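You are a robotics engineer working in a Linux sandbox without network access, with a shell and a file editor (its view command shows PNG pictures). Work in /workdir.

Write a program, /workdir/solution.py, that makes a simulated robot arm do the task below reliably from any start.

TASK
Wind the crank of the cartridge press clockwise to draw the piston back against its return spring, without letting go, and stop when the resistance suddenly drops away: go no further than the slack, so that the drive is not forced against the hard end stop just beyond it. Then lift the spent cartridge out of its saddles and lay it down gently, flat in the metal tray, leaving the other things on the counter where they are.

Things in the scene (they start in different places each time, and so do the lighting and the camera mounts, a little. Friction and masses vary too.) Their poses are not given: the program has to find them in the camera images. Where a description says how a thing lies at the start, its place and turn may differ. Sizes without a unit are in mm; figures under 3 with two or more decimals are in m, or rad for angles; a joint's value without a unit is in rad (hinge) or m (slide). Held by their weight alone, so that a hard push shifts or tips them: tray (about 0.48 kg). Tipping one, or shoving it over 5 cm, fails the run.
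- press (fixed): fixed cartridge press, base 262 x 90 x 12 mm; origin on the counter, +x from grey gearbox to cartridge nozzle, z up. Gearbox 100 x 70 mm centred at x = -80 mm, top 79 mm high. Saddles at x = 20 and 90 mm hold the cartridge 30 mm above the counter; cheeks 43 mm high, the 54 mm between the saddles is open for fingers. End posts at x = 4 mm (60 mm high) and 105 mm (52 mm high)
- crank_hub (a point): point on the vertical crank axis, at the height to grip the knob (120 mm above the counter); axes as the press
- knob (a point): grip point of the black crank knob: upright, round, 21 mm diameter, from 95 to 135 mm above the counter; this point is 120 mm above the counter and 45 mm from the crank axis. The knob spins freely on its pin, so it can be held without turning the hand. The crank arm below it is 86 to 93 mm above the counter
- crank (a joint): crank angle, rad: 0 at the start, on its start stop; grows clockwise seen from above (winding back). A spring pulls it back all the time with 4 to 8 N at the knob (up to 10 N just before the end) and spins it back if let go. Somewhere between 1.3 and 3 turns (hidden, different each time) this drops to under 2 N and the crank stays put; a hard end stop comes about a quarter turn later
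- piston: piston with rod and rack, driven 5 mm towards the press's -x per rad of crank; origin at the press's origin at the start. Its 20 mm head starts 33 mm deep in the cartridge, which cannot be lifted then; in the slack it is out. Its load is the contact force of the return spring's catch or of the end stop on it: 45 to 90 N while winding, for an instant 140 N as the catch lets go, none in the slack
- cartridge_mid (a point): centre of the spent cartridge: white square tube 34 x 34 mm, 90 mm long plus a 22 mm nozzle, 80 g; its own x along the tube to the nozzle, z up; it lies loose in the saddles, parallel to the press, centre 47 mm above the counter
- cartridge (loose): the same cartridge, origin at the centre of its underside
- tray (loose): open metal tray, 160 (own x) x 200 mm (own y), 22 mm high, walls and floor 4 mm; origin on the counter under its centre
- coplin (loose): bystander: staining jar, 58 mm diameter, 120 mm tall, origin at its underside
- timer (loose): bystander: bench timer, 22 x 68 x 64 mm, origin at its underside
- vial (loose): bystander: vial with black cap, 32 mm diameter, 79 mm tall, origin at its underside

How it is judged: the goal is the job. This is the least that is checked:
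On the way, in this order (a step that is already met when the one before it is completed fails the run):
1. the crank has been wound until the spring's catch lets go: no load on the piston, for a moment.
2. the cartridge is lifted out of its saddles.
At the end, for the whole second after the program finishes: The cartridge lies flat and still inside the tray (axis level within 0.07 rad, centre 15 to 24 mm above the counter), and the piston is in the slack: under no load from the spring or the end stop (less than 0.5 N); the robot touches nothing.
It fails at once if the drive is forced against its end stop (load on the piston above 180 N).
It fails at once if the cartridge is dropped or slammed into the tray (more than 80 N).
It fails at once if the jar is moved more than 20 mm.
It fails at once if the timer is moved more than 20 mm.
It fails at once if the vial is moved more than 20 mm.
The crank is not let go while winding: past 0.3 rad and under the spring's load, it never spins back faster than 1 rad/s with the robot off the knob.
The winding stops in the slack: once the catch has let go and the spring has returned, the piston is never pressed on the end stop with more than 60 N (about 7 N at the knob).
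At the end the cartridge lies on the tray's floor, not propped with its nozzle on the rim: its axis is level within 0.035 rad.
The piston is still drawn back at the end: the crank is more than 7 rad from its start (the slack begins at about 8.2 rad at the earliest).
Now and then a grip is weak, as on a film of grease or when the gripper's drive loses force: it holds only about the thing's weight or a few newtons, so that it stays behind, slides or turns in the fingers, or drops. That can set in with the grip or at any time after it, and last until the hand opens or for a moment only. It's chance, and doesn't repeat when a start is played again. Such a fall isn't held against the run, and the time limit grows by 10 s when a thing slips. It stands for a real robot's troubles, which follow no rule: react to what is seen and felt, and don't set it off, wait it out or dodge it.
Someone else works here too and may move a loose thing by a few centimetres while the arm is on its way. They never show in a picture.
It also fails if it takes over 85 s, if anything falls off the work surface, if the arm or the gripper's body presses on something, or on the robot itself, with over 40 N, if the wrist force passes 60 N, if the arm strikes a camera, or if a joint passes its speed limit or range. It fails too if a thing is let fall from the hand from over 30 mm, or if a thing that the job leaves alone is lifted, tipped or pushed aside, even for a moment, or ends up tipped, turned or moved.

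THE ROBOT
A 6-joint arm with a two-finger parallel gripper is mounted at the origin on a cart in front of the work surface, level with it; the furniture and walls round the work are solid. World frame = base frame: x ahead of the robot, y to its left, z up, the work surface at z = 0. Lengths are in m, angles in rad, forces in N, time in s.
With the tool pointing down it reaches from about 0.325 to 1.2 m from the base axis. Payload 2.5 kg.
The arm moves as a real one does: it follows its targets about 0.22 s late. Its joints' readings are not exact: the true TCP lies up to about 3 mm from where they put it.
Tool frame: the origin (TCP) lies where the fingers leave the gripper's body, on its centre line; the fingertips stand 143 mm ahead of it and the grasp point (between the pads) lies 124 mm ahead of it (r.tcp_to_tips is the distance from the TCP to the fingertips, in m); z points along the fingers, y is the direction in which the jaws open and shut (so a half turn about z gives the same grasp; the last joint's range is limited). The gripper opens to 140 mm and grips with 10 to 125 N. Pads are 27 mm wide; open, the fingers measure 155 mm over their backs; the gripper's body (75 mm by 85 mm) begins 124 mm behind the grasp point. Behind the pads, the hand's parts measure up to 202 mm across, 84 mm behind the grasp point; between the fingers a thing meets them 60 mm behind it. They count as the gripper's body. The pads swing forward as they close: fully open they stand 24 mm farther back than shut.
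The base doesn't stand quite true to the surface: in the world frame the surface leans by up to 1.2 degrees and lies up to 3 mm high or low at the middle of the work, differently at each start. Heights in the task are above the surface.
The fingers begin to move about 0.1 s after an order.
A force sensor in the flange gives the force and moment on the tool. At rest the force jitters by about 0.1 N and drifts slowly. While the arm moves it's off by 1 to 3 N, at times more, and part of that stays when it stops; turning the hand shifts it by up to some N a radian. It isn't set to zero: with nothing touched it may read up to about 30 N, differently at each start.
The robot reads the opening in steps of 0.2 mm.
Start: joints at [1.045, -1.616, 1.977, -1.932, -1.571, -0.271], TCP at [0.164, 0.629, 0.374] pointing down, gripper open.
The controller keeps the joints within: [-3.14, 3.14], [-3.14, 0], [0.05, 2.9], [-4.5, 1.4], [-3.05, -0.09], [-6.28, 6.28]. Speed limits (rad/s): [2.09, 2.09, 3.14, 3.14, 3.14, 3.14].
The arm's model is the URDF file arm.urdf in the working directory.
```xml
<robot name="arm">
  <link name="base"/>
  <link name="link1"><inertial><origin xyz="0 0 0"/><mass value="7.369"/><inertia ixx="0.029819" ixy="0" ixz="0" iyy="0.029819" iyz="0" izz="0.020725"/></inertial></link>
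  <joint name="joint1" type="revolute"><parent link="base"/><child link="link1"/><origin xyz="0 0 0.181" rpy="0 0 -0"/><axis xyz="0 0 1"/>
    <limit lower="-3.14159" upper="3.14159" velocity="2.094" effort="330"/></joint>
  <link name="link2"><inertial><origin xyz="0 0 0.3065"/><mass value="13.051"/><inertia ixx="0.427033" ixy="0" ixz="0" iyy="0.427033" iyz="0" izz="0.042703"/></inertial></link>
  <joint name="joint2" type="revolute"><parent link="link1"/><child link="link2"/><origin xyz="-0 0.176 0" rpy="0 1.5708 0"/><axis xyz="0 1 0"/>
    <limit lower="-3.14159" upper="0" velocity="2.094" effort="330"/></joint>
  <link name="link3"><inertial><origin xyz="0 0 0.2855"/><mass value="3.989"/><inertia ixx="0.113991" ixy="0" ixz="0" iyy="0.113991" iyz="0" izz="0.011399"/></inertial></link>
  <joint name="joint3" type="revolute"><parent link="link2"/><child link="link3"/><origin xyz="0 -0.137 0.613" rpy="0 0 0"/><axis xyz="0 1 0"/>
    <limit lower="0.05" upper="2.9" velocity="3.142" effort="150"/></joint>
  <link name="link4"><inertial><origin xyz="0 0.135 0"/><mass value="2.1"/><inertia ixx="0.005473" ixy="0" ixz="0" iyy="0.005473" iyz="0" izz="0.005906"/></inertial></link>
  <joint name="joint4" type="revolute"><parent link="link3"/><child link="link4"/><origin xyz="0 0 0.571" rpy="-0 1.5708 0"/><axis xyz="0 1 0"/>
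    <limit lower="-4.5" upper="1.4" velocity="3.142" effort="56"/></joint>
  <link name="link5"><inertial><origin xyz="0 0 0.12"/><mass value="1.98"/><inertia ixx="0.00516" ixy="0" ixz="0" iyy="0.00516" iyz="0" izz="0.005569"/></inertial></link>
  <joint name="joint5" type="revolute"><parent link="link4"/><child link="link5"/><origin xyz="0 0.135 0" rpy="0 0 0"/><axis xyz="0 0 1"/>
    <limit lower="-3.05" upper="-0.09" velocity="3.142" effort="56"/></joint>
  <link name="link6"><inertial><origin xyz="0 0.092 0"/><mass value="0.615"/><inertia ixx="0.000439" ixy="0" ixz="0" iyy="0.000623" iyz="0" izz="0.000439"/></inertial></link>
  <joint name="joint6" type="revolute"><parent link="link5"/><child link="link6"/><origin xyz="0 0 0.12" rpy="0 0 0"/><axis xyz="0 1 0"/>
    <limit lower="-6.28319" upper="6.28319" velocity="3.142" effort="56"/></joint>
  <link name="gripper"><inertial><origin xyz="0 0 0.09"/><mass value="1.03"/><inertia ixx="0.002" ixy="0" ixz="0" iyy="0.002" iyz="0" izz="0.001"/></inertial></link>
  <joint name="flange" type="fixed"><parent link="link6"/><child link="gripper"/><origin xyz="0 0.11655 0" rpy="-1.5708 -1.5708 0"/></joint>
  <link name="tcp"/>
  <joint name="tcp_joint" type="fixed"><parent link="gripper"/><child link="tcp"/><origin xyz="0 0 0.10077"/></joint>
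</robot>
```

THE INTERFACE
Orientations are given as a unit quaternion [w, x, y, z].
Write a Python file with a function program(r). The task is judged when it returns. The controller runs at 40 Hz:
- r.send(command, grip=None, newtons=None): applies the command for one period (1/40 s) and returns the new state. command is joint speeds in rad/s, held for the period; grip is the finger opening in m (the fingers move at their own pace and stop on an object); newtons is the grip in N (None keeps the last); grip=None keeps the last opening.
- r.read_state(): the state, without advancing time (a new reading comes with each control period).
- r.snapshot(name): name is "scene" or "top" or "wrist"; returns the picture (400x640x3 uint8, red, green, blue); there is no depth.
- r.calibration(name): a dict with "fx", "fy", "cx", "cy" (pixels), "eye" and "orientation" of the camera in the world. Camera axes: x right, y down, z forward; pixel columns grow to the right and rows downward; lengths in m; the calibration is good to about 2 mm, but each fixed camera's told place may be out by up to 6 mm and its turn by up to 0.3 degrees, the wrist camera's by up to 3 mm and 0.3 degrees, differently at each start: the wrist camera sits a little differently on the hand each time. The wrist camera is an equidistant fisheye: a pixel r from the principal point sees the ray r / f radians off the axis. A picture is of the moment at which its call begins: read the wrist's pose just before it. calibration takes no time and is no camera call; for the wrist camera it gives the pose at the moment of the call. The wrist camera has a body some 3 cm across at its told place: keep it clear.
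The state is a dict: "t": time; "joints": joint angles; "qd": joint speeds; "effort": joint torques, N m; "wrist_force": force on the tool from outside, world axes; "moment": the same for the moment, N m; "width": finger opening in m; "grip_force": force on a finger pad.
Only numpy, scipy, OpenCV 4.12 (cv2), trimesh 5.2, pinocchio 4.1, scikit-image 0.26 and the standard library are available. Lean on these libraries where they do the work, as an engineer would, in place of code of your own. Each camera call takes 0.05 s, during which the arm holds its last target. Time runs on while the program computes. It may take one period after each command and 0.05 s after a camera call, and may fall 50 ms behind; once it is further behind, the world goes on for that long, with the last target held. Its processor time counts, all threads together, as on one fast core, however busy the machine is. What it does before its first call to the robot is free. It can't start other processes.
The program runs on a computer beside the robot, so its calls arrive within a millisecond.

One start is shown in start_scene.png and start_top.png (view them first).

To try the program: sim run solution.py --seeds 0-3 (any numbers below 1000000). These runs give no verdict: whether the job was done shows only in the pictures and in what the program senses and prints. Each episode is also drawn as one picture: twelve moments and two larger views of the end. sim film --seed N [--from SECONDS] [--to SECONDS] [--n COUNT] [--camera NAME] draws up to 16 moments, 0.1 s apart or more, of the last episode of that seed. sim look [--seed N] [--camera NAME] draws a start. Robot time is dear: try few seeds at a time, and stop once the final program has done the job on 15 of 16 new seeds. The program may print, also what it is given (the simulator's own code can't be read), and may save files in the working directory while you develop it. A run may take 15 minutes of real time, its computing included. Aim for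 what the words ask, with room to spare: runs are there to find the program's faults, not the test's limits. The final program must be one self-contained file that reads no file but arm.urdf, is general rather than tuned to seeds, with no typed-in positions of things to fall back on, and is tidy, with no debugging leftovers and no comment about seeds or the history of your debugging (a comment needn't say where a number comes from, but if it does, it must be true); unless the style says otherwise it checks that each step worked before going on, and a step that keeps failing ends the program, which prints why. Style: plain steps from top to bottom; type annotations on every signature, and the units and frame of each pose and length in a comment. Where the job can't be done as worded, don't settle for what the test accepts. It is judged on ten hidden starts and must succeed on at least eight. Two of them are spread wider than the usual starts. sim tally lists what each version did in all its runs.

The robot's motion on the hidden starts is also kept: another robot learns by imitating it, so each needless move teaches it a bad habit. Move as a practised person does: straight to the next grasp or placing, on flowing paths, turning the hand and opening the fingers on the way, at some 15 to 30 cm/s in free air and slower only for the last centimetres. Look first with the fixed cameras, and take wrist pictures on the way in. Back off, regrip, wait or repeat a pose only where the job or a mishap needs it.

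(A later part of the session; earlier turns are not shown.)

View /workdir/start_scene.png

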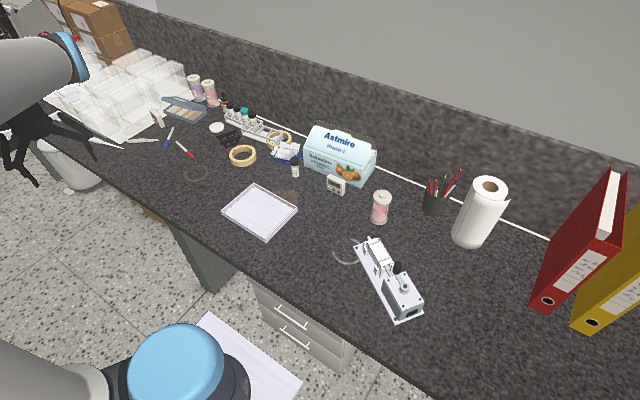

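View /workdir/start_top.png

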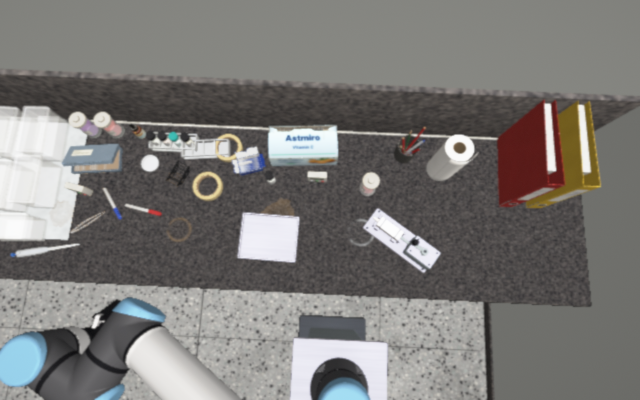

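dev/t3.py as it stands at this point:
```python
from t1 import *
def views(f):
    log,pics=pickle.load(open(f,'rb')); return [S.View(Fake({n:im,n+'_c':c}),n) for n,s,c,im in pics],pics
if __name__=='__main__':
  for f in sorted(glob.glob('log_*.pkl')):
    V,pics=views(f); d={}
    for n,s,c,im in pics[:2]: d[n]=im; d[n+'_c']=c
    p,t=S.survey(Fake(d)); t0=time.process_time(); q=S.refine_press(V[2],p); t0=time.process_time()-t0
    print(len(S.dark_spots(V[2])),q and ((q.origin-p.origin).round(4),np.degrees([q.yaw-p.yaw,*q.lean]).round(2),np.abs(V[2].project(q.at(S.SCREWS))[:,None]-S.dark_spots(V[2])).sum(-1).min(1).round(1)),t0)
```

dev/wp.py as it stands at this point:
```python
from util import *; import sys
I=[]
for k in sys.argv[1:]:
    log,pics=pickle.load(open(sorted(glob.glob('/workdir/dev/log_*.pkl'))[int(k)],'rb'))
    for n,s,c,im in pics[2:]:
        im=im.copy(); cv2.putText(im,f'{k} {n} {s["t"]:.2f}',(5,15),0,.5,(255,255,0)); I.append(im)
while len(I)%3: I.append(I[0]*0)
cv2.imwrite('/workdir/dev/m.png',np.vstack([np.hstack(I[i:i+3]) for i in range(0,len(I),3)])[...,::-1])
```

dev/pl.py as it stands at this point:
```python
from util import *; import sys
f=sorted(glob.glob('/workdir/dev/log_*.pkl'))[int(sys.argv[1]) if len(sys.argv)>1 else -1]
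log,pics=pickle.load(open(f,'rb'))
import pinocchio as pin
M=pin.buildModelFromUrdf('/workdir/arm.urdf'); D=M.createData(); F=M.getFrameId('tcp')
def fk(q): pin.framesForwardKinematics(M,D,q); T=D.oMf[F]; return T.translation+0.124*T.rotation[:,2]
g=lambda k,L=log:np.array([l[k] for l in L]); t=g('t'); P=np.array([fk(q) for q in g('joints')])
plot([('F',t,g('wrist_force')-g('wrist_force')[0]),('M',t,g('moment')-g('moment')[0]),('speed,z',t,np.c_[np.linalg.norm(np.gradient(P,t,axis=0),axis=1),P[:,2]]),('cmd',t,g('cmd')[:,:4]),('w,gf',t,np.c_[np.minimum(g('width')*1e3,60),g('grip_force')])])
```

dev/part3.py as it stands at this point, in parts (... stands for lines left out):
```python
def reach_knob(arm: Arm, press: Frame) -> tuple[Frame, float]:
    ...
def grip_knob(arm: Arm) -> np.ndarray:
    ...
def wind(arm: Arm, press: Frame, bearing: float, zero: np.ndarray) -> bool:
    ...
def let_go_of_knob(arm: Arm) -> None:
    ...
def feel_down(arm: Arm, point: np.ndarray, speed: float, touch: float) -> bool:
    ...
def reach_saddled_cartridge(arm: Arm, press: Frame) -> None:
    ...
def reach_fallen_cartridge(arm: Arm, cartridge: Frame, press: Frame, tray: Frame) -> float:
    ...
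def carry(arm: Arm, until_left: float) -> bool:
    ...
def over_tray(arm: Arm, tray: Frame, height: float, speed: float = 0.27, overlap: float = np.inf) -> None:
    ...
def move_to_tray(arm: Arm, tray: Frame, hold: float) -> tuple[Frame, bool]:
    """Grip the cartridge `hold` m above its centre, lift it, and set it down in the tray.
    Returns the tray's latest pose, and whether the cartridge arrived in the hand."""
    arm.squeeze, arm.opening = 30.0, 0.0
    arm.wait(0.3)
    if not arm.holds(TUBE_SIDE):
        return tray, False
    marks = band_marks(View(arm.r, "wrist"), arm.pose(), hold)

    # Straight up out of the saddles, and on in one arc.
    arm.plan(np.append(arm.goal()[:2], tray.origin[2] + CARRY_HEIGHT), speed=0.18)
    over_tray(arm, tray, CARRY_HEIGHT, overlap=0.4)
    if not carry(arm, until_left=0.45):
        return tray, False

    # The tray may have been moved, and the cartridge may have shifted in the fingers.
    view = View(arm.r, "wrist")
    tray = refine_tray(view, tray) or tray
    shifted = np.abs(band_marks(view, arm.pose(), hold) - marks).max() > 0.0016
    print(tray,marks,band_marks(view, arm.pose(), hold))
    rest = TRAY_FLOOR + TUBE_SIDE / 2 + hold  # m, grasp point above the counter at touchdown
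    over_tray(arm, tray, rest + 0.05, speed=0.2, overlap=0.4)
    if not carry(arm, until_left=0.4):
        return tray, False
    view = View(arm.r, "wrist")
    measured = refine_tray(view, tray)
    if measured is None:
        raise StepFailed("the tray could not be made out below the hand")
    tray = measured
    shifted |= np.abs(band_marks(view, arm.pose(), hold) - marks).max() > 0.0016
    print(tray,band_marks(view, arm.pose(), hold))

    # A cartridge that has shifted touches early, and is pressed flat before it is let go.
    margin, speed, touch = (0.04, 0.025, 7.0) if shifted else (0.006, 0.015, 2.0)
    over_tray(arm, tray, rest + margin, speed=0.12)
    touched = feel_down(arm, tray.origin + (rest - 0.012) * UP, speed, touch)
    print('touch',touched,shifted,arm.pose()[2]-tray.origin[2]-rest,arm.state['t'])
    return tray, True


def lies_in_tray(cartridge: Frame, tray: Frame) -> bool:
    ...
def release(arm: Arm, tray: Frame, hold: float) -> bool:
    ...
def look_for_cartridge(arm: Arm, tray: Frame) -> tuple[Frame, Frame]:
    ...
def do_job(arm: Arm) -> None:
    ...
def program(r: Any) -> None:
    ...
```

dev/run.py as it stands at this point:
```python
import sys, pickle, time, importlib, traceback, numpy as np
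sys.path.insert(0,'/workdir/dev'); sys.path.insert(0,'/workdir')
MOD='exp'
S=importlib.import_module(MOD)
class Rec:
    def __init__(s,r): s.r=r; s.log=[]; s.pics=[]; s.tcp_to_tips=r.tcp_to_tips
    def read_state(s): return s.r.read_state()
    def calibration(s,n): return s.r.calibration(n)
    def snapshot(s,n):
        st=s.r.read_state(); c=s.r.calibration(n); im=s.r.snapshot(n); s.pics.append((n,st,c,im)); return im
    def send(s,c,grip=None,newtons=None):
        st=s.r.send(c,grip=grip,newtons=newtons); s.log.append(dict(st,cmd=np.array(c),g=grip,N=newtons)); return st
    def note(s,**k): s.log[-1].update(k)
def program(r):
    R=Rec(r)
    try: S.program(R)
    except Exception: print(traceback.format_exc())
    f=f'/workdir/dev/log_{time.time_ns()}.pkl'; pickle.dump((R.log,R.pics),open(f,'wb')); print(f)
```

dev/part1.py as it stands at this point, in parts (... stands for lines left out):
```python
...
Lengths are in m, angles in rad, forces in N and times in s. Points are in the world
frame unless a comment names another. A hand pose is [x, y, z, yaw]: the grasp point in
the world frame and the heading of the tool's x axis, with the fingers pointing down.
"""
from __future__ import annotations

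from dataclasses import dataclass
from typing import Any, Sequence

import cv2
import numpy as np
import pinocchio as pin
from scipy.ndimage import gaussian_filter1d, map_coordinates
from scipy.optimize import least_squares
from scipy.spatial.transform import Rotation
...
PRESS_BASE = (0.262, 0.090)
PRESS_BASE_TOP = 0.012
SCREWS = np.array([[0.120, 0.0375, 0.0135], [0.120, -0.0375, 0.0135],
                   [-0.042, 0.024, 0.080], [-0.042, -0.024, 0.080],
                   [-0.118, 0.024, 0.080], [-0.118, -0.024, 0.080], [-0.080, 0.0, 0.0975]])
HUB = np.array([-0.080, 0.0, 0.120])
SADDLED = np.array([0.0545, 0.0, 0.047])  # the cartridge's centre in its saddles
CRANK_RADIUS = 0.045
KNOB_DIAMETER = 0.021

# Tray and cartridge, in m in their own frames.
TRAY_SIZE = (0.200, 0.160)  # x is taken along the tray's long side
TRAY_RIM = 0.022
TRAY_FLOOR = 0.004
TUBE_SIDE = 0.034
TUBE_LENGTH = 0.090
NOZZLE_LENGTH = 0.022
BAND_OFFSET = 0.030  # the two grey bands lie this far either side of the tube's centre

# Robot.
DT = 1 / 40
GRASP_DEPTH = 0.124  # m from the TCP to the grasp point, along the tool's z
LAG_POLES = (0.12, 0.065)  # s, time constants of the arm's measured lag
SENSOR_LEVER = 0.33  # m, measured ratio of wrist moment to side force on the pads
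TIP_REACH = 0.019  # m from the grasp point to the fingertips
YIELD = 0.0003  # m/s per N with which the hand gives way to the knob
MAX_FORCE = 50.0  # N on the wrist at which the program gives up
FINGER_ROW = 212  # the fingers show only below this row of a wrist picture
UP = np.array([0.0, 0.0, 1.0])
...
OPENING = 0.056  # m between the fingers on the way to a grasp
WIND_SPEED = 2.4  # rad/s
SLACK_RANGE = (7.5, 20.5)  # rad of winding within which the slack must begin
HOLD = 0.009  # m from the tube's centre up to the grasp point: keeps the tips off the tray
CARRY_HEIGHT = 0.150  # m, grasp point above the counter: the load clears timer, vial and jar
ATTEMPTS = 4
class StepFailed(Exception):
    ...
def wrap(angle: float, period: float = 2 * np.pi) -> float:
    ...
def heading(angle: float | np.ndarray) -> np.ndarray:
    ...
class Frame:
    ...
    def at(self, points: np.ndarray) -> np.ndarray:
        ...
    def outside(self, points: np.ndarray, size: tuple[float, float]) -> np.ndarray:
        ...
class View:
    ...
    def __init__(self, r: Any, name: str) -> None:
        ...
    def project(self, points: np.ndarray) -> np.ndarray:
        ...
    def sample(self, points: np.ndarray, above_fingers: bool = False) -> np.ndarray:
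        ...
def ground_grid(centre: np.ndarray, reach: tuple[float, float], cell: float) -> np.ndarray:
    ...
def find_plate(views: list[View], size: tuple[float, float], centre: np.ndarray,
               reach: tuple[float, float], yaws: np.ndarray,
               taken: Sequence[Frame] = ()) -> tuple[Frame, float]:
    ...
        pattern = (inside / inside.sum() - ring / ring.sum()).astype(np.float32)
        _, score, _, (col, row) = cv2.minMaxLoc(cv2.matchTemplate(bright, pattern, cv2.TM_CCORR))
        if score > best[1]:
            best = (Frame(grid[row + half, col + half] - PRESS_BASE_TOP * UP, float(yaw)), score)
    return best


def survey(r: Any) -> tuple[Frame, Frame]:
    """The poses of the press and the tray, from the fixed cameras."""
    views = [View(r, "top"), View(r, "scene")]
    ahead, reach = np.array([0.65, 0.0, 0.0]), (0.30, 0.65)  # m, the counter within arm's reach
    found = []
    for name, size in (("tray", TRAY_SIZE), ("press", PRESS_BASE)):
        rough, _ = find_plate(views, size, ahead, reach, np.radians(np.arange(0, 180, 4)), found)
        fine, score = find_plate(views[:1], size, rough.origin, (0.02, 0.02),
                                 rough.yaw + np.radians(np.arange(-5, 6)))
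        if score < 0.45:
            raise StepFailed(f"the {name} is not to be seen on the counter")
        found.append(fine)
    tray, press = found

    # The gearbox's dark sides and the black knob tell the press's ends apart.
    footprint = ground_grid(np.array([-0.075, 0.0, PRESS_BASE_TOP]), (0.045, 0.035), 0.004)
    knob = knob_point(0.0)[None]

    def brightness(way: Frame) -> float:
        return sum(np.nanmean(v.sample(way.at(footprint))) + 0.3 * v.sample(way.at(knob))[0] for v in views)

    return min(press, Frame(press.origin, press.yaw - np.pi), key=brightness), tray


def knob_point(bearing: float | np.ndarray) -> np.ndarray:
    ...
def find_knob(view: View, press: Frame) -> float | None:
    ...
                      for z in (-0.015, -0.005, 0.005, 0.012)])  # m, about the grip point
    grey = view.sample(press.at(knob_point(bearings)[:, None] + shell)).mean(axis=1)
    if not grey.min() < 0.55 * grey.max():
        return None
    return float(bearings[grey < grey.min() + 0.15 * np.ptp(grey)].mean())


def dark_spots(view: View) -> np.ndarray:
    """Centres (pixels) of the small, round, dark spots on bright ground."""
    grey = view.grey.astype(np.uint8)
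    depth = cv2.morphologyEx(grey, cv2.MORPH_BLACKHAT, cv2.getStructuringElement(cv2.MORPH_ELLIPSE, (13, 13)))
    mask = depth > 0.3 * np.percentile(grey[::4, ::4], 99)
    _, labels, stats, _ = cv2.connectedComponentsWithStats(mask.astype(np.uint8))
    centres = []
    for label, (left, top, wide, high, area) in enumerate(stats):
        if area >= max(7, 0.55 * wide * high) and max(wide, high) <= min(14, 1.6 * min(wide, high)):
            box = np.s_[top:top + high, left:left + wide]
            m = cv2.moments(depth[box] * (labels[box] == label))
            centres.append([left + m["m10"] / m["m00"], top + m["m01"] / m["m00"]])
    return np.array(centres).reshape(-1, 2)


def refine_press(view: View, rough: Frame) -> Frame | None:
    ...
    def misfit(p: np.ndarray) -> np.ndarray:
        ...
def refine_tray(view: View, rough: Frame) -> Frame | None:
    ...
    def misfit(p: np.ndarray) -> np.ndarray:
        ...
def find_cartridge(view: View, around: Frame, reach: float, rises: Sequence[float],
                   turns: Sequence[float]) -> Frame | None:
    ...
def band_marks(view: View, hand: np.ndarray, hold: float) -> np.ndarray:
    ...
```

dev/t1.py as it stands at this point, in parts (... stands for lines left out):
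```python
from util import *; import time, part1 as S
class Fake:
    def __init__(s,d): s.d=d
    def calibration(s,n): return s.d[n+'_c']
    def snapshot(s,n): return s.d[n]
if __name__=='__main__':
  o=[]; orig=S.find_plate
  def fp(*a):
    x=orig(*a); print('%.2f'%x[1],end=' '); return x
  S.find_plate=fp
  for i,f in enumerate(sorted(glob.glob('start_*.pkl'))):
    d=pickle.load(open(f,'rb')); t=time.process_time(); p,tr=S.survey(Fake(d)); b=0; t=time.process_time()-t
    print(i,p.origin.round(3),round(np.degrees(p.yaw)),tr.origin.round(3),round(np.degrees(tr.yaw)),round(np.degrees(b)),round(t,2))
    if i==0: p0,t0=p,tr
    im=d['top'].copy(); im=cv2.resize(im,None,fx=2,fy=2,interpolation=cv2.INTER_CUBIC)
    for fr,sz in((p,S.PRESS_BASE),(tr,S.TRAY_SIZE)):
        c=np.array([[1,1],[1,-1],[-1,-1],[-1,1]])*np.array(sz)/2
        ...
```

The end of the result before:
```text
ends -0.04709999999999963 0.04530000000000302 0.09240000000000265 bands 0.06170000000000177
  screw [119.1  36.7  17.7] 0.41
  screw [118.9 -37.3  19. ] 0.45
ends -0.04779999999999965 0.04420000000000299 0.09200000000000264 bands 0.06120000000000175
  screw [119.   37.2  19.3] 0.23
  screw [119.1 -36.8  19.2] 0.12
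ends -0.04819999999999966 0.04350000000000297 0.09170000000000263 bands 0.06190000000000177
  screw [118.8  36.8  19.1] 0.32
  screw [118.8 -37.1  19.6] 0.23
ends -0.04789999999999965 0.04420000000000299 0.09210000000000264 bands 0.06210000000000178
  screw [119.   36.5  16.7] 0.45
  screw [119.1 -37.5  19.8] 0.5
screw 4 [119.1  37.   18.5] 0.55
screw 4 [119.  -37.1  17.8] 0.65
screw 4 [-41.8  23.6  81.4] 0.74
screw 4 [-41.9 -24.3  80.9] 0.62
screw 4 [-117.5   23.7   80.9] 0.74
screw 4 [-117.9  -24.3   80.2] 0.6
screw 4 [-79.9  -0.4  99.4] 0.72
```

```bash
cd /workdir/dev; cat > t5.py <<'E'
from t3 import *
import pinocchio as pin
from scipy.optimize import least_squares
from scipy.ndimage import gaussian_filter1d as gf
M=pin.buildModelFromUrdf('/workdir/arm.urdf'); D=M.createData(); Fi=M.getFrameId('tcp')
def fk(q): pin.framesForwardKinematics(M,D,q); T=D.oMf[Fi]; return np.r_[T.translation+0.124*T.rotation[:,2],np.arctan2(T.rotation[1,0],T.rotation[0,0])]
E=[]
def obs(V,q):
    o=[]
    for v in V:
        sp=S.dark_spots(v)
        for k in range(7):
            e=np.linalg.norm(sp-v.project(q.at(S.SCREWS[k])),axis=1)
            if e.min()<3.5: o.append((v,k,sp[e.argmin()]))
    return o
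for f in sorted(glob.glob('log_*.pkl'))[2:7]:
    V,pics=views(f); d={}
    for n,s,c,im in pics[:2]: d[n]=im; d[n+'_c']=c
    p,t=S.survey(Fake(d)); q=S.refine_press(V[2],p); top=None
    if len(V)==7:
        h=fk(pics[3][1]['joints']); h2=fk(pics[4][1]['joints']); g=S.ground_grid(.008*S.UP,(.06,.004),.0001)+[0,.012,0]
        pr=V[4].sample(S.Frame(h2[:3],h2[3]).at(g)).mean(0); x=g[0,:,0]; d1=gf(pr,5,order=1)
        a=x[x<-.04][np.argmax(np.abs(d1[x<-.04]))]; m=(x>.038)&(x<.048); b=x[m][np.argmin(d1[m])]
        top=h[2]+.2043-.1963*.09/(b-a)
    E.append((obs(V[2:4],q),q,top,V[2],p))
log,pics=pickle.load(open('p1.pkl','rb')); V=[S.View(Fake({'wrist':im,'wrist_c':c}),'wrist') for s,c,im in pics[1:]]
q=S.Frame(np.array([.6137,-.0847,-.001]),1.1135); E.append((obs(V,q),q,None,V[1],q))
def geo(g): bx,by,bz,lx,ly,lz,hz=g; return np.array([[bx,by,bz],[bx,-by,bz],[-.08+lx,ly,lz],[-.08+lx,-ly,lz],[-.08-lx,ly,lz],[-.08-lx,-ly,lz],[-.08,0,hz]])
def res(x):
    G=geo(x[:7]); r=[[(x[5]-x[2]-.067)/.0005]]
    for i,(o,q,top,_,_) in enumerate(E):
        p=x[7+6*i:13+6*i]; F=S.Frame(p[:3],p[3],tuple(p[4:])); W=F.at(G)
        r+=[v.project(W[k])-u for v,k,u in o]; r.append(p[4:]/.05)
        if top: r.append([(F.at([.0545,0,.064])[2]-top)/.002])
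    return np.concatenate(r)
s=least_squares(res,np.r_[.12,.037,.0135,.038,.024,.08,.0975,np.concatenate([[*e[1].origin,e[1].yaw,0,0] for e in E])],x_scale=.01)
print((s.x[:7]*1e3).round(2),s.fun.std()); print(s.x[7:].reshape(-1,6).round(4))
S.SCREWS=geo(s.x[:7])
for o,q,top,v,p in E:
    n=S.refine_press(v,p); print(n.origin.round(4),np.round(n.lean,4),top and n.at([.0545,0,.064])[2]-top)
E
python t5.py
```

```text
[117.33  37.08  12.74  38.11  23.95  79.67  97.49] 0.2599513048761963
[[ 6.1750e-01  1.9500e-02  3.0000e-04  2.2704e+00  1.4100e-02 -1.4400e-02]
 [ 6.0690e-01 -1.1350e-01  1.9000e-03  1.5447e+00  5.0000e-04 -4.4000e-03]
 [ 6.1660e-01 -5.1600e-02 -2.9000e-03  1.2921e+00  1.0000e-03 -2.2600e-02]
 [ 5.7860e-01 -3.6500e-02 -3.8000e-03  1.1611e+00  3.1000e-03 -2.2100e-02]
 [ 6.2190e-01 -1.6160e-01 -1.5000e-03  1.6590e+00 -2.4500e-02 -9.6000e-03]
 [ 6.1440e-01 -8.2900e-02  2.2000e-03  1.1121e+00  7.2000e-03 -2.0900e-02]]
[0.6176 0.0195 0.001 ] [ 0.0066 -0.0104] None
[ 0.6066 -0.1134  0.0017] [ 0.0033 -0.0045] -0.0008291610615902278
[ 0.6168 -0.0516 -0.0027] [-0.0007 -0.0203] 0.00010966306494915312
[ 0.5785 -0.0362 -0.0032] [ 0.0046 -0.0201] 0.0009716158321744009
[ 0.621  -0.1617 -0.0013] [-0.0143 -0.0083] 0.00029744884124542625
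[ 0.6146 -0.0829  0.0022] [ 0.0046 -0.0169] None
```

```bash
cd /workdir/dev; sed -i 's/-\.067)/-.0657)/' t5.py; python t5.py
```

```text
[117.68  37.05  13.21  38.06  23.97  78.86  96.88] 0.25367462970583465
[[ 6.1780e-01  1.9200e-02  6.0000e-04  2.2705e+00  1.4100e-02 -1.0400e-02]
 [ 6.0690e-01 -1.1390e-01  2.1000e-03  1.5447e+00  6.0000e-04 -3.0000e-04]
 [ 6.1650e-01 -5.2000e-02 -2.7000e-03  1.2921e+00  1.0000e-03 -1.8600e-02]
 [ 5.7840e-01 -3.6800e-02 -3.6000e-03  1.1611e+00  3.2000e-03 -1.8000e-02]
 [ 6.2190e-01 -1.6200e-01 -1.3000e-03  1.6589e+00 -2.4500e-02 -5.4000e-03]
 [ 6.1420e-01 -8.3300e-02  2.4000e-03  1.1121e+00  7.0000e-03 -1.6000e-02]]
[0.6179 0.0192 0.0012] [ 0.0065 -0.0067] None
[ 0.6065 -0.1138  0.0019] [ 0.0034 -0.001 ] -0.0008525235831947087
[ 0.6167 -0.052  -0.0025] [-0.0007 -0.0162] 9.02009312406804e-05
[ 0.5783 -0.0366 -0.003 ] [ 0.0046 -0.0158] 0.0009422985631144035
[ 0.6211 -0.1621 -0.0011] [-0.0143 -0.0046] 0.00027221107332756067
[ 0.6144 -0.0833  0.0024] [ 0.0045 -0.0127] None
```

```bash
cd /workdir/dev; python - <<'E'
s=open('part1.py').read()
a=s.index("SCREWS = "); b=s.index("HUB = ")
s=s[:a]+'''SCREWS = np.array([[0.1177, 0.037, 0.0135], [0.1177, -0.037, 0.0135],
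                   [-0.042, 0.024, 0.0792], [-0.042, -0.024, 0.0792],
                   [-0.118, 0.024, 0.0792], [-0.118, -0.024, 0.0792], [-0.080, 0.0, 0.0972]])
'''+s[b:]
open('part1.py','w').write(s)
s=open('part3.py').read()
s=s.replace("arm.squeeze, arm.opening = 30.0, 0.0","arm.squeeze, arm.opening = 20.0, 0.0").replace("(0.006, 0.015, 2.0)","(0.005, 0.012, 2.0)")
open('part3.py','w').write(s)
s=open('run.py').read()
s=s.replace("    def send(s,c,grip=None,newtons=None):\n","""    t0=None
    def send(s,c,grip=None,newtons=None):
        if DROP is not None and s.log:
            l=s.log[-1]
            if s.t0 is None and newtons==20 and l['grip_force']>5: s.t0=l['t']; print('inject at',s.t0+DROP)
            if s.t0 and DROP<l['t']-s.t0<DROP+.15: grip=.04
""").replace("MOD='exp'","MOD='exp'\nDROP=None")
open('run.py','w').write(s)
E
cat part1.py part2.py part3.py > exp.py; cat > drop.sh <<'E'
cd /workdir; sed "s/^DROP=None/DROP=$2/" dev/run.py > dev/run_drop.py; sim run dev/run_drop.py --seeds $1
E
sh drop.sh 6 0.2; sh drop.sh 7 0.55; sh drop.sh 8 1.1; sh drop.sh 9 1.65; python wp.py -4 -3
```

```text
seed 6: ran (22.39 s, 0.44 s of it while the program computed)
  peaks (forces smoothed over 0.04 s; joint_speed as a share of its limit): {'wrist_N': 18.83, 'joint_speed': 0.3}
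  printed:
    slack reached after 8.8 rad; resistance fell from 9.0 to 0.0 N
    inject at 11.174999999999999
    the cartridge is not where it should be; looking for it
    cart Frame(origin=array([ 0.52716377, -0.01897232,  0.047     ]), yaw=1.8838638947725508, lean=(0.0, 0.0)) 0.29267388582229614
    cart Frame(origin=array([ 0.52747174, -0.01992371,  0.047     ]), yaw=1.8838638947725508, lean=(0.0, 0.0)) 0.2920965850353241
    Frame(origin=array([0.40812262, 0.42345693, 0.00897074]), yaw=np.float64(1.7504494754355095), lean=(0.0, 0.0)) [-0.0315  0.03  ] [-0.0315  0.03  ]
    Frame(origin=array([0.4085784 , 0.42351475, 0.00956682]), yaw=np.float64(1.7517008294426413), lean=(0.0, 0.0)) [-0.0315  0.03  ]
    touch True False -0.005259647420288772 20.0917
    cart Frame(origin=array([0.40830126, 0.42552428, 0.03556682]), yaw=1.751711120149582, lean=(0.0, 0.0)) 0.3587053120136261
    done: the cartridge lies in the tray
    /workdir/dev/log_1799214819903545054.pkl
seed 6 drawn, picture: /workdir/pics/film_23_6.png
1 run
seed 7: ran (25.78 s, 0.43 s of it while the program computed)
  peaks (forces smoothed over 0.04 s; joint_speed as a share of its limit): {'wrist_N': 21.82, 'joint_speed': 0.29}
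  printed:
    slack reached after 15.4 rad; resistance fell from 9.5 to 0.2 N
    inject at 14.375
    the cartridge is not where it should be; looking for it
    cart Frame(origin=array([ 0.63320413, -0.041301  ,  0.047     ]), yaw=1.3010704499435786, lean=(0.0, 0.0)) 0.38184189796447754
    cart Frame(origin=array([ 0.63293767, -0.04226484,  0.047     ]), yaw=1.3010704499435786, lean=(0.0, 0.0)) 0.3974986672401428
    Frame(origin=array([0.42414118, 0.39274112, 0.00569044]), yaw=np.float64(1.6155330754059989), lean=(0.0, 0.0)) [-0.0335  0.0315] [-0.033  0.032]
    Frame(origin=array([0.42454614, 0.39260739, 0.0070572 ]), yaw=np.float64(1.6104526954286587), lean=(0.0, 0.0)) [-0.033  0.032]
    touch True False -0.007970981539316024 23.4833
    cart Frame(origin=array([0.42856007, 0.3944617 , 0.0230572 ]), yaw=1.5406396380678498, lean=(0.0, 0.0)) 0.3054143488407135
    done: the cartridge lies in the tray
    /workdir/dev/log_1799214845100552816.pkl
seed 7 drawn, picture: /workdir/pics/film_24_7.png
1 run
seed 8: ran (23.17 s, 0.45 s of it while the program computed)
  peaks (forces smoothed over 0.04 s; joint_speed as a share of its limit): {'wrist_N': 15.36, 'joint_speed': 0.35}; upsets: ['tray was moved 16 mm at 12.5 s']
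  printed:
    slack reached after 9.8 rad; resistance fell from 8.7 to -0.1 N
    inject at 12.299999999999999
    the cartridge is not where it should be; looking for it
    cart Frame(origin=array([0.44513413, 0.14724361, 0.019     ]), yaw=1.3102894672924719, lean=(0.0, 0.0)) 0.3754329979419708
    cart Frame(origin=array([0.44794484, 0.14310841, 0.007     ]), yaw=1.2404762972126986, lean=(0.0, 0.0)) 0.4020187556743622
    Frame(origin=array([0.45126316, 0.29366908, 0.00149562]), yaw=np.float64(1.5311690674222098), lean=(0.0, 0.0)) [-0.0335  0.024 ] [-0.0335  0.024 ]
    Frame(origin=array([0.45192383, 0.29271605, 0.00051108]), yaw=np.float64(1.5300532385643892), lean=(0.0, 0.0)) [-0.0335  0.024 ]
    touch True False -0.010568966176948018 20.875
    cart Frame(origin=array([0.45246266, 0.30672672, 0.02651108]), yaw=1.599868645368799, lean=(0.0, 0.0)) 0.33473727107048035
    done: the cartridge lies in the tray
    /workdir/dev/log_1799214870391681786.pkl
seed 8 drawn, picture: /workdir/pics/film_25_8.png
1 run
seed 9: ran (25.05 s, 0.47 s of it while the program computed)
  peaks (forces smoothed over 0.04 s; joint_speed as a share of its limit): {'wrist_N': 37.14, 'joint_speed': 0.3}; upsets: ['tray was moved 22 mm at 15.2 s']
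  printed:
    slack reached after 11.5 rad; resistance fell from 8.0 to 0.7 N
    inject at 15.3
    Frame(origin=array([0.51105201, 0.21132034, 0.00151943]), yaw=np.float64(1.7486721776508767), lean=(0.0, 0.0)) [-0.031   0.0295] [-0.0365  0.0335]
    the cartridge is not where it should be; looking for it
    cart Frame(origin=array([0.46869891, 0.18322646, 0.02051943]), yaw=1.4035221380798901, lean=(0.0, 0.0)) 0.15413077175617218
    cart Frame(origin=array([0.47264308, 0.18256048, 0.02051943]), yaw=1.4035221380798901, lean=(0.0, 0.0)) 0.14437462389469147
    Frame(origin=array([0.51153639, 0.2107288 , 0.00104954]), yaw=np.float64(1.7504770257509599), lean=(0.0, 0.0)) [-0.0305  0.03  ] [-0.0305  0.03  ]
    Frame(origin=array([5.11512238e-01, 2.11029279e-01, 5.51122724e-05]), yaw=np.float64(1.746680748892577), lean=(0.0, 0.0)) [-0.0305  0.03  ]
    touch True False 0.00010383462089670614 22.75
    cart Frame(origin=array([0.50848095, 0.21049504, 0.01605511]), yaw=1.7466789127900848, lean=(0.0, 0.0)) 0.15776607394218445
    done: the cartridge lies in the tray
    /workdir/dev/log_1799214897915270842.pkl
seed 9 drawn, picture: /workdir/pics/film_26_9.png
1 run
```

```bash
cd /workdir/dev; python wp.py -2 -1; python pl.py -1
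```

View /workdir/dev/m.png

View /workdir/dev/plot.png

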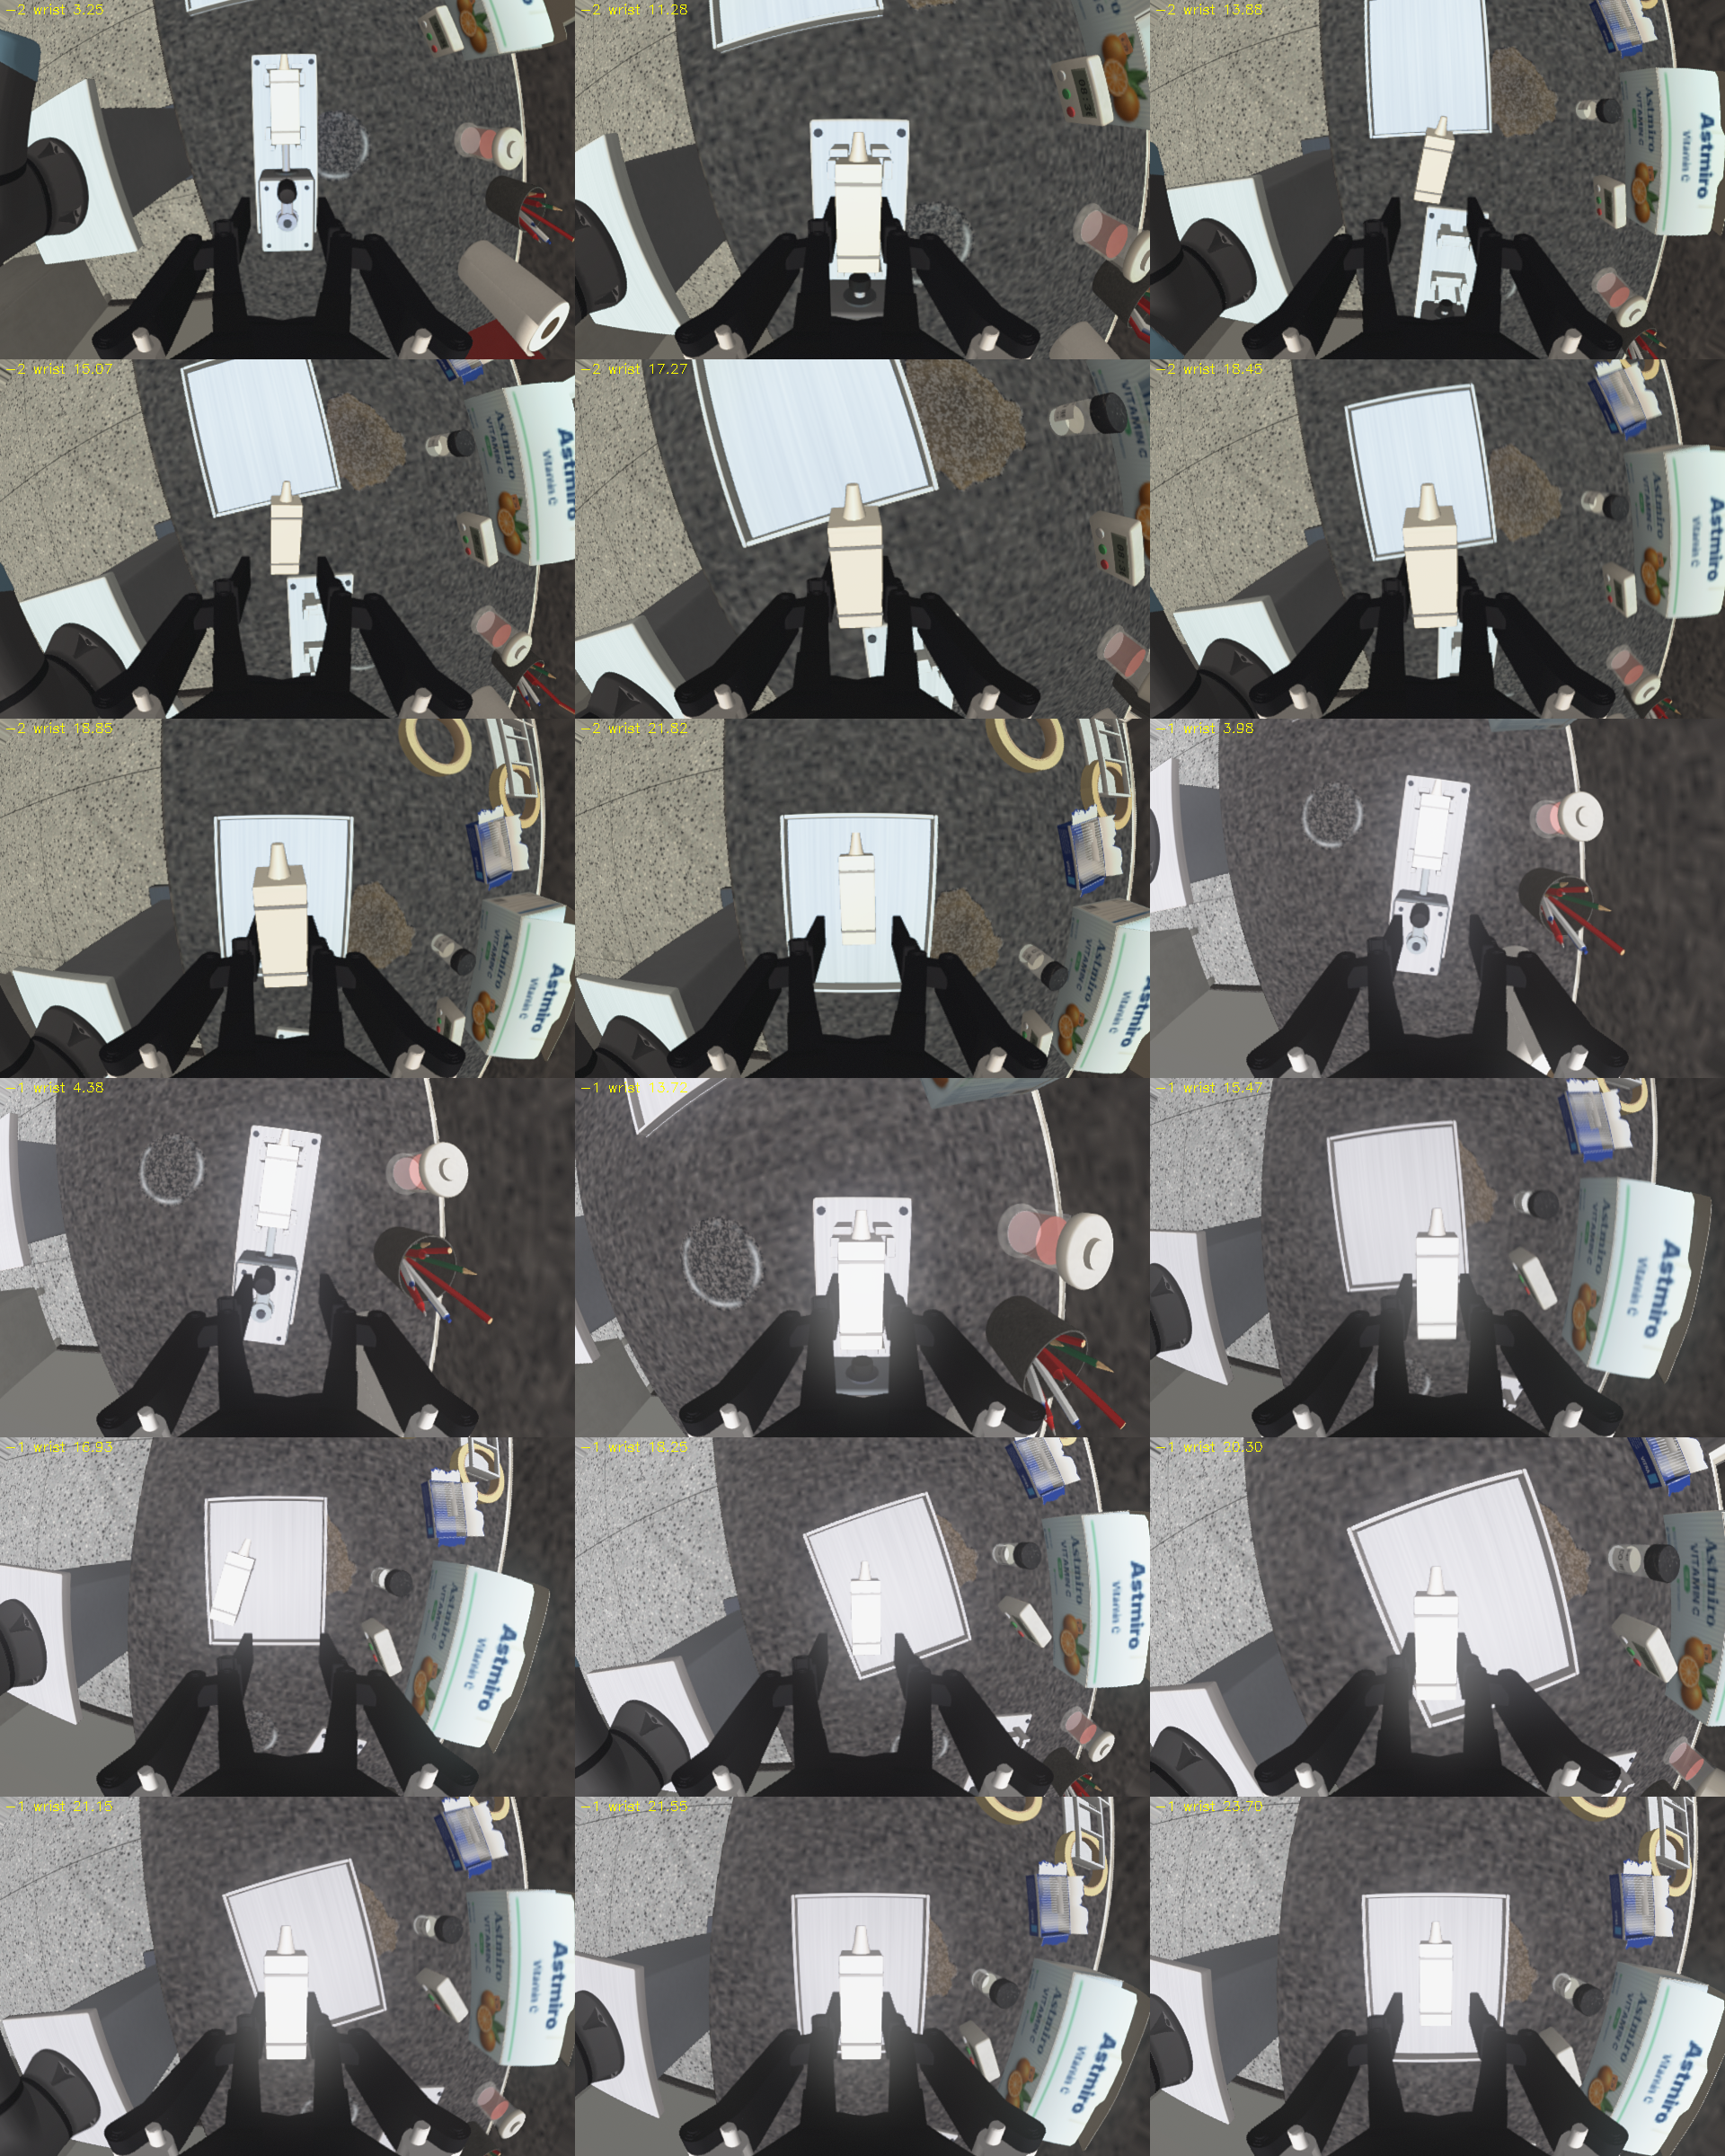

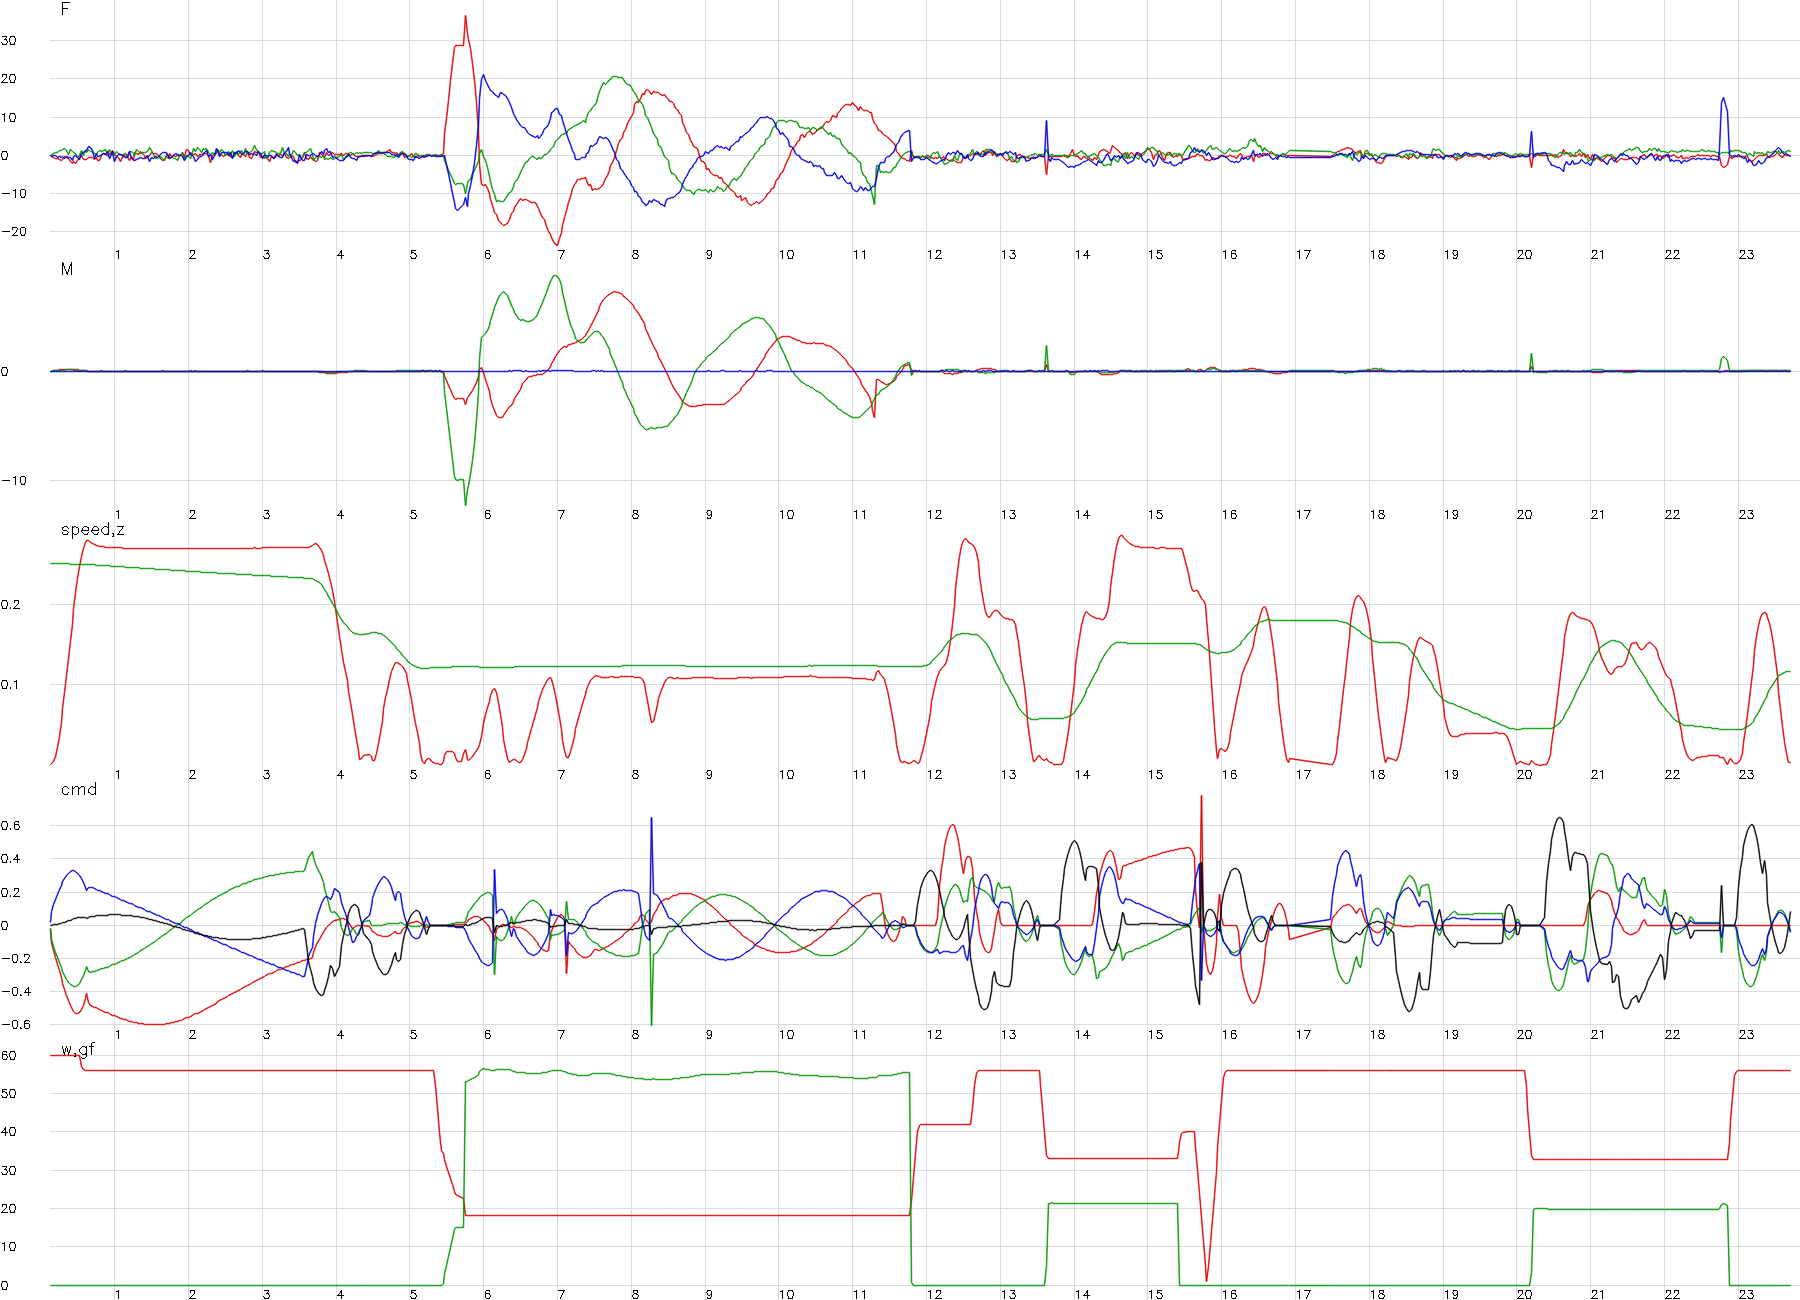

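```bash
cd /workdir/dev; python - <<'E'
s=open('part1.py').read()
a=s.index("def survey"); b=s.index("def dark_spots")
s=s[:a]+'''def match_press(view: View, rough: Frame) -> tuple[Frame, float]:
    """Fit a sketch of the press to a fixed camera's picture, from a rough pose.
    Returns the pose and the correlation between sketch and picture."""
    corners = np.array([list(product(*zip(low, high))) for low, high, _ in PRESS_SKETCH])  # m, press frame
    pixels = view.project(rough.at(corners)).reshape(-1, 2)
    left, top = np.maximum(pixels.min(axis=0).astype(int) - 8, 0)
    right, bottom = pixels.max(axis=0).astype(int) + 8
    picture = cv2.GaussianBlur(view.grey[top:bottom, left:right], (0, 0), 1.0)
    if picture.size == 0:
        return rough, 0.0

    def pose(p: np.ndarray) -> Frame:
        return Frame(rough.origin + [p[0], p[1], 0.0], rough.yaw + 10 * p[2])

    def mismatch(p: np.ndarray) -> float:
        sketch = np.zeros(picture.shape, np.uint8)
        for box, (_, _, shade) in zip(view.project(pose(p).at(corners)) - [left, top], PRESS_SKETCH):
            cv2.fillConvexPoly(sketch, cv2.convexHull((16 * box).astype(np.int32)), shade, cv2.LINE_AA, 4)
        sketch = cv2.GaussianBlur(sketch.astype(np.float32), (0, 0), 1.2)
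        return -cv2.matchTemplate(picture, sketch, cv2.TM_CCOEFF_NORMED).item()

    fit = minimize(mismatch, np.zeros(3), method="Nelder-Mead",
                   options={"initial_simplex": 0.008 * np.eye(4, 3), "xatol": 5e-4, "fatol": 1e-3})
    return pose(fit.x), -fit.fun


def survey(r: Any) -> tuple[Frame, Frame]:
    """The poses of the press and the tray, from the fixed cameras."""
    views = [View(r, "top"), View(r, "scene")]
    ahead, reach = np.array([0.65, 0.0, 0.0]), (0.30, 0.65)  # m, the counter within arm's reach
    yaws = np.radians(np.arange(0, 180, 4))
    tray, score = find_plate(views, TRAY_SIZE, ahead, reach, yaws)
    if score < 0.4:
        raise StepFailed("the tray is not to be seen on the counter")

    taken = [tray]
    for _ in range(ATTEMPTS):
        plate, _ = find_plate(views, PRESS_BASE, ahead, reach, yaws, taken)
        either_way = [[match_press(view, Frame(plate.origin, plate.yaw + turn)) for view in views]
                      for turn in (0.0, np.pi)]
        print(np.round([[x[1] for x in w] for w in either_way],2).tolist(),end=' ')
        fits, scores = zip(*max(either_way, key=lambda way: sum(score for _, score in way)))
        if np.mean(scores) > 0.75:
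            return Frame(np.mean([f.origin for f in fits], axis=0), np.mean([f.yaw for f in fits])), tray
        taken.append(plate)
    raise StepFailed("the press is not to be seen on the counter")


def knob_point(wound: float) -> np.ndarray:
    """The knob's grip point (m, press frame) with the crank wound by an angle (rad).
    On its start stop the crank points along the press's x."""
    return HUB + CRANK_RADIUS * heading(-wound)


def knob_at_start(view: View, press: Frame) -> bool:
    """Whether a wrist picture shows the black knob on its start stop."""
    core = knob_point(0.0) + np.linspace(-0.015, 0.012, 10)[:, None] * UP
    return bool(view.sample(press.at(core)).mean() < 0.3 * np.percentile(view.grey[::4, ::4], 99))


'''+s[b:]
s=s.replace("import least_squares","import least_squares, minimize").replace("from typing","from itertools import product\nfrom typing")
s=s.replace("KNOB_DIAMETER = 0.021\n",'''KNOB_DIAMETER = 0.021
PRESS_SKETCH = (  # boxes as (low corner, high corner, grey level), in the order they are painted
    ((-0.131, -0.045, 0.010), (0.131, 0.045, 0.012), 240),  # base
    ((0.010, -0.017, 0.030), (0.100, 0.017, 0.064), 200),  # cartridge
    ((-0.130, -0.035, 0.012), (-0.030, 0.035, 0.079), 50),  # gearbox
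    ((-0.128, -0.033, 0.079), (-0.032, 0.033, 0.079), 230),  # its lid
    ((-0.043, -0.008, 0.095), (-0.027, 0.008, 0.135), 0))  # knob
''')
open('part1.py','w').write(s)
E
cat > t6.py <<'E'
from t3 import *
mp=S.match_press
for f in sorted(glob.glob('log_*.pkl')):
    V,pics=views(f); d={}
    for n,s,c,im in pics[:2]: d[n]=im; d[n+'_c']=c
    t0=time.process_time(); p,t=S.survey(Fake(d)); t0=time.process_time()-t0; q=S.refine_press(V[2],p)
    if q: print(((q.at(S.knob_point(0))-p.at(S.knob_point(0)))*1e3).round(0),round(np.degrees(S.wrap(q.yaw-p.yaw)),1),S.knob_at_start(V[2],q),round(V[2].sample(q.at(S.knob_point(0)[None]))[0]),round(t0,2),[round(np.degrees(S.wrap(q.yaw-mp(v,p)[0].yaw)),1) for v in V[:2]])
    else: print(None)
for f in sorted(glob.glob('start_*.pkl')):
    d=pickle.load(open(f,'rb')); p,t=S.survey(Fake(d)); V=[S.View(Fake(d),n) for n in('top','scene')]
    taken=[t,p]; o=[]
    for k in range(3):
        pl,_=S.find_plate(V,S.PRESS_BASE,np.array([.65,0,0]),(.3,.65),np.radians(np.arange(0,180,4)),taken); taken.append(pl)
        o.append(max(np.mean([mp(v,S.Frame(pl.origin,pl.yaw+a))[1] for v in V]) for a in (0,np.pi)))
    print('decoys',np.round(o,2))
E
OMP_NUM_THREADS=1 python t6.py
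```

```text
[[0.97, 0.89], [0.88, 0.5]] [ 0. -2.  2.] 1.0 True 46 0.13 [np.float64(0.6), np.float64(1.0)]
[[0.97, 0.88], [0.86, 0.51]] [ 2. -6. -3.] 0.7 True 47 0.17 [np.float64(0.5), np.float64(1.2)]
[[0.91, 0.86], [0.85, 0.51]] [ 3. -4.  1.] 0.5 True 72 0.13 [np.float64(0.4), np.float64(1.1)]
[[0.96, 0.92], [0.85, 0.63]] [ 6. -1.  2.] 0.3 True 76 0.12 [np.float64(0.2), np.float64(0.2)]
[[0.97, 0.88], [0.86, 0.51]] [ 2. -6. -3.] 0.7 True 48 0.17 [np.float64(0.4), np.float64(1.1)]
[[0.97, 0.87], [0.9, 0.5]] [ 6.  1. -4.] 0.5 False 94 0.13 [np.float64(0.6), np.float64(0.3)]
[[0.97, 0.9], [0.84, 0.6]] [ 1.  3. -2.] 0.1 True 81 0.13 [np.float64(-0.1), np.float64(0.4)]
[[0.97, 0.91], [0.91, 0.61]] [-1. -3.  5.] 0.5 True 67 0.13 [np.float64(0.3), np.float64(0.7)]
[[0.97, 0.88], [0.89, 0.51]] [ 2. -1. -1.] 1.0 True 78 0.12 [np.float64(0.3), np.float64(1.5)]
[[0.98, 0.93], [0.93, 0.62]] [-2.  3.  1.] 0.0 True 65 0.13 [np.float64(-0.1), np.float64(0.1)]
[[0.96, 0.9], [0.82, 0.6]] [ 2. -1.  1.] 0.1 False 91 0.16 [np.float64(0.3), np.float64(0.1)]
[[0.97, 0.89], [0.88, 0.5]] decoys [0.57 0.78 0.73]
[[0.91, 0.86], [0.85, 0.51]] decoys [0.57 0.78 0.71]
[[0.97, 0.88], [0.86, 0.51]] decoys [0.57 0.75 0.74]
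[[0.97, 0.87], [0.9, 0.5]] decoys [0.57 0.78 0.74]
[[0.97, 0.9], [0.84, 0.6]] decoys [0.57 0.76 0.72]
[[0.96, 0.92], [0.85, 0.63]] decoys [0.58 0.77 0.73]
[[0.97, 0.88], [0.89, 0.51]] decoys [0.57 0.79 0.67]
[[0.97, 0.91], [0.91, 0.61]] decoys [0.52 0.8  0.74]
[[0.98, 0.93], [0.93, 0.62]] decoys [0.6  0.78 0.72]
[[0.96, 0.9], [0.82, 0.6]] decoys [0.58 0.78 0.75]
[[0.97, 0.88], [0.85, 0.52]] decoys [0.56 0.74 0.7 ]
[[0.98, 0.94], [0.9, 0.62]] decoys [0.58 0.76 0.71]
[[0.98, 0.92], [0.92, 0.65]] decoys [0.57 0.77 0.74]
[[0.98, 0.9], [0.94, 0.6]] decoys [0.56 0.77 0.74]
```

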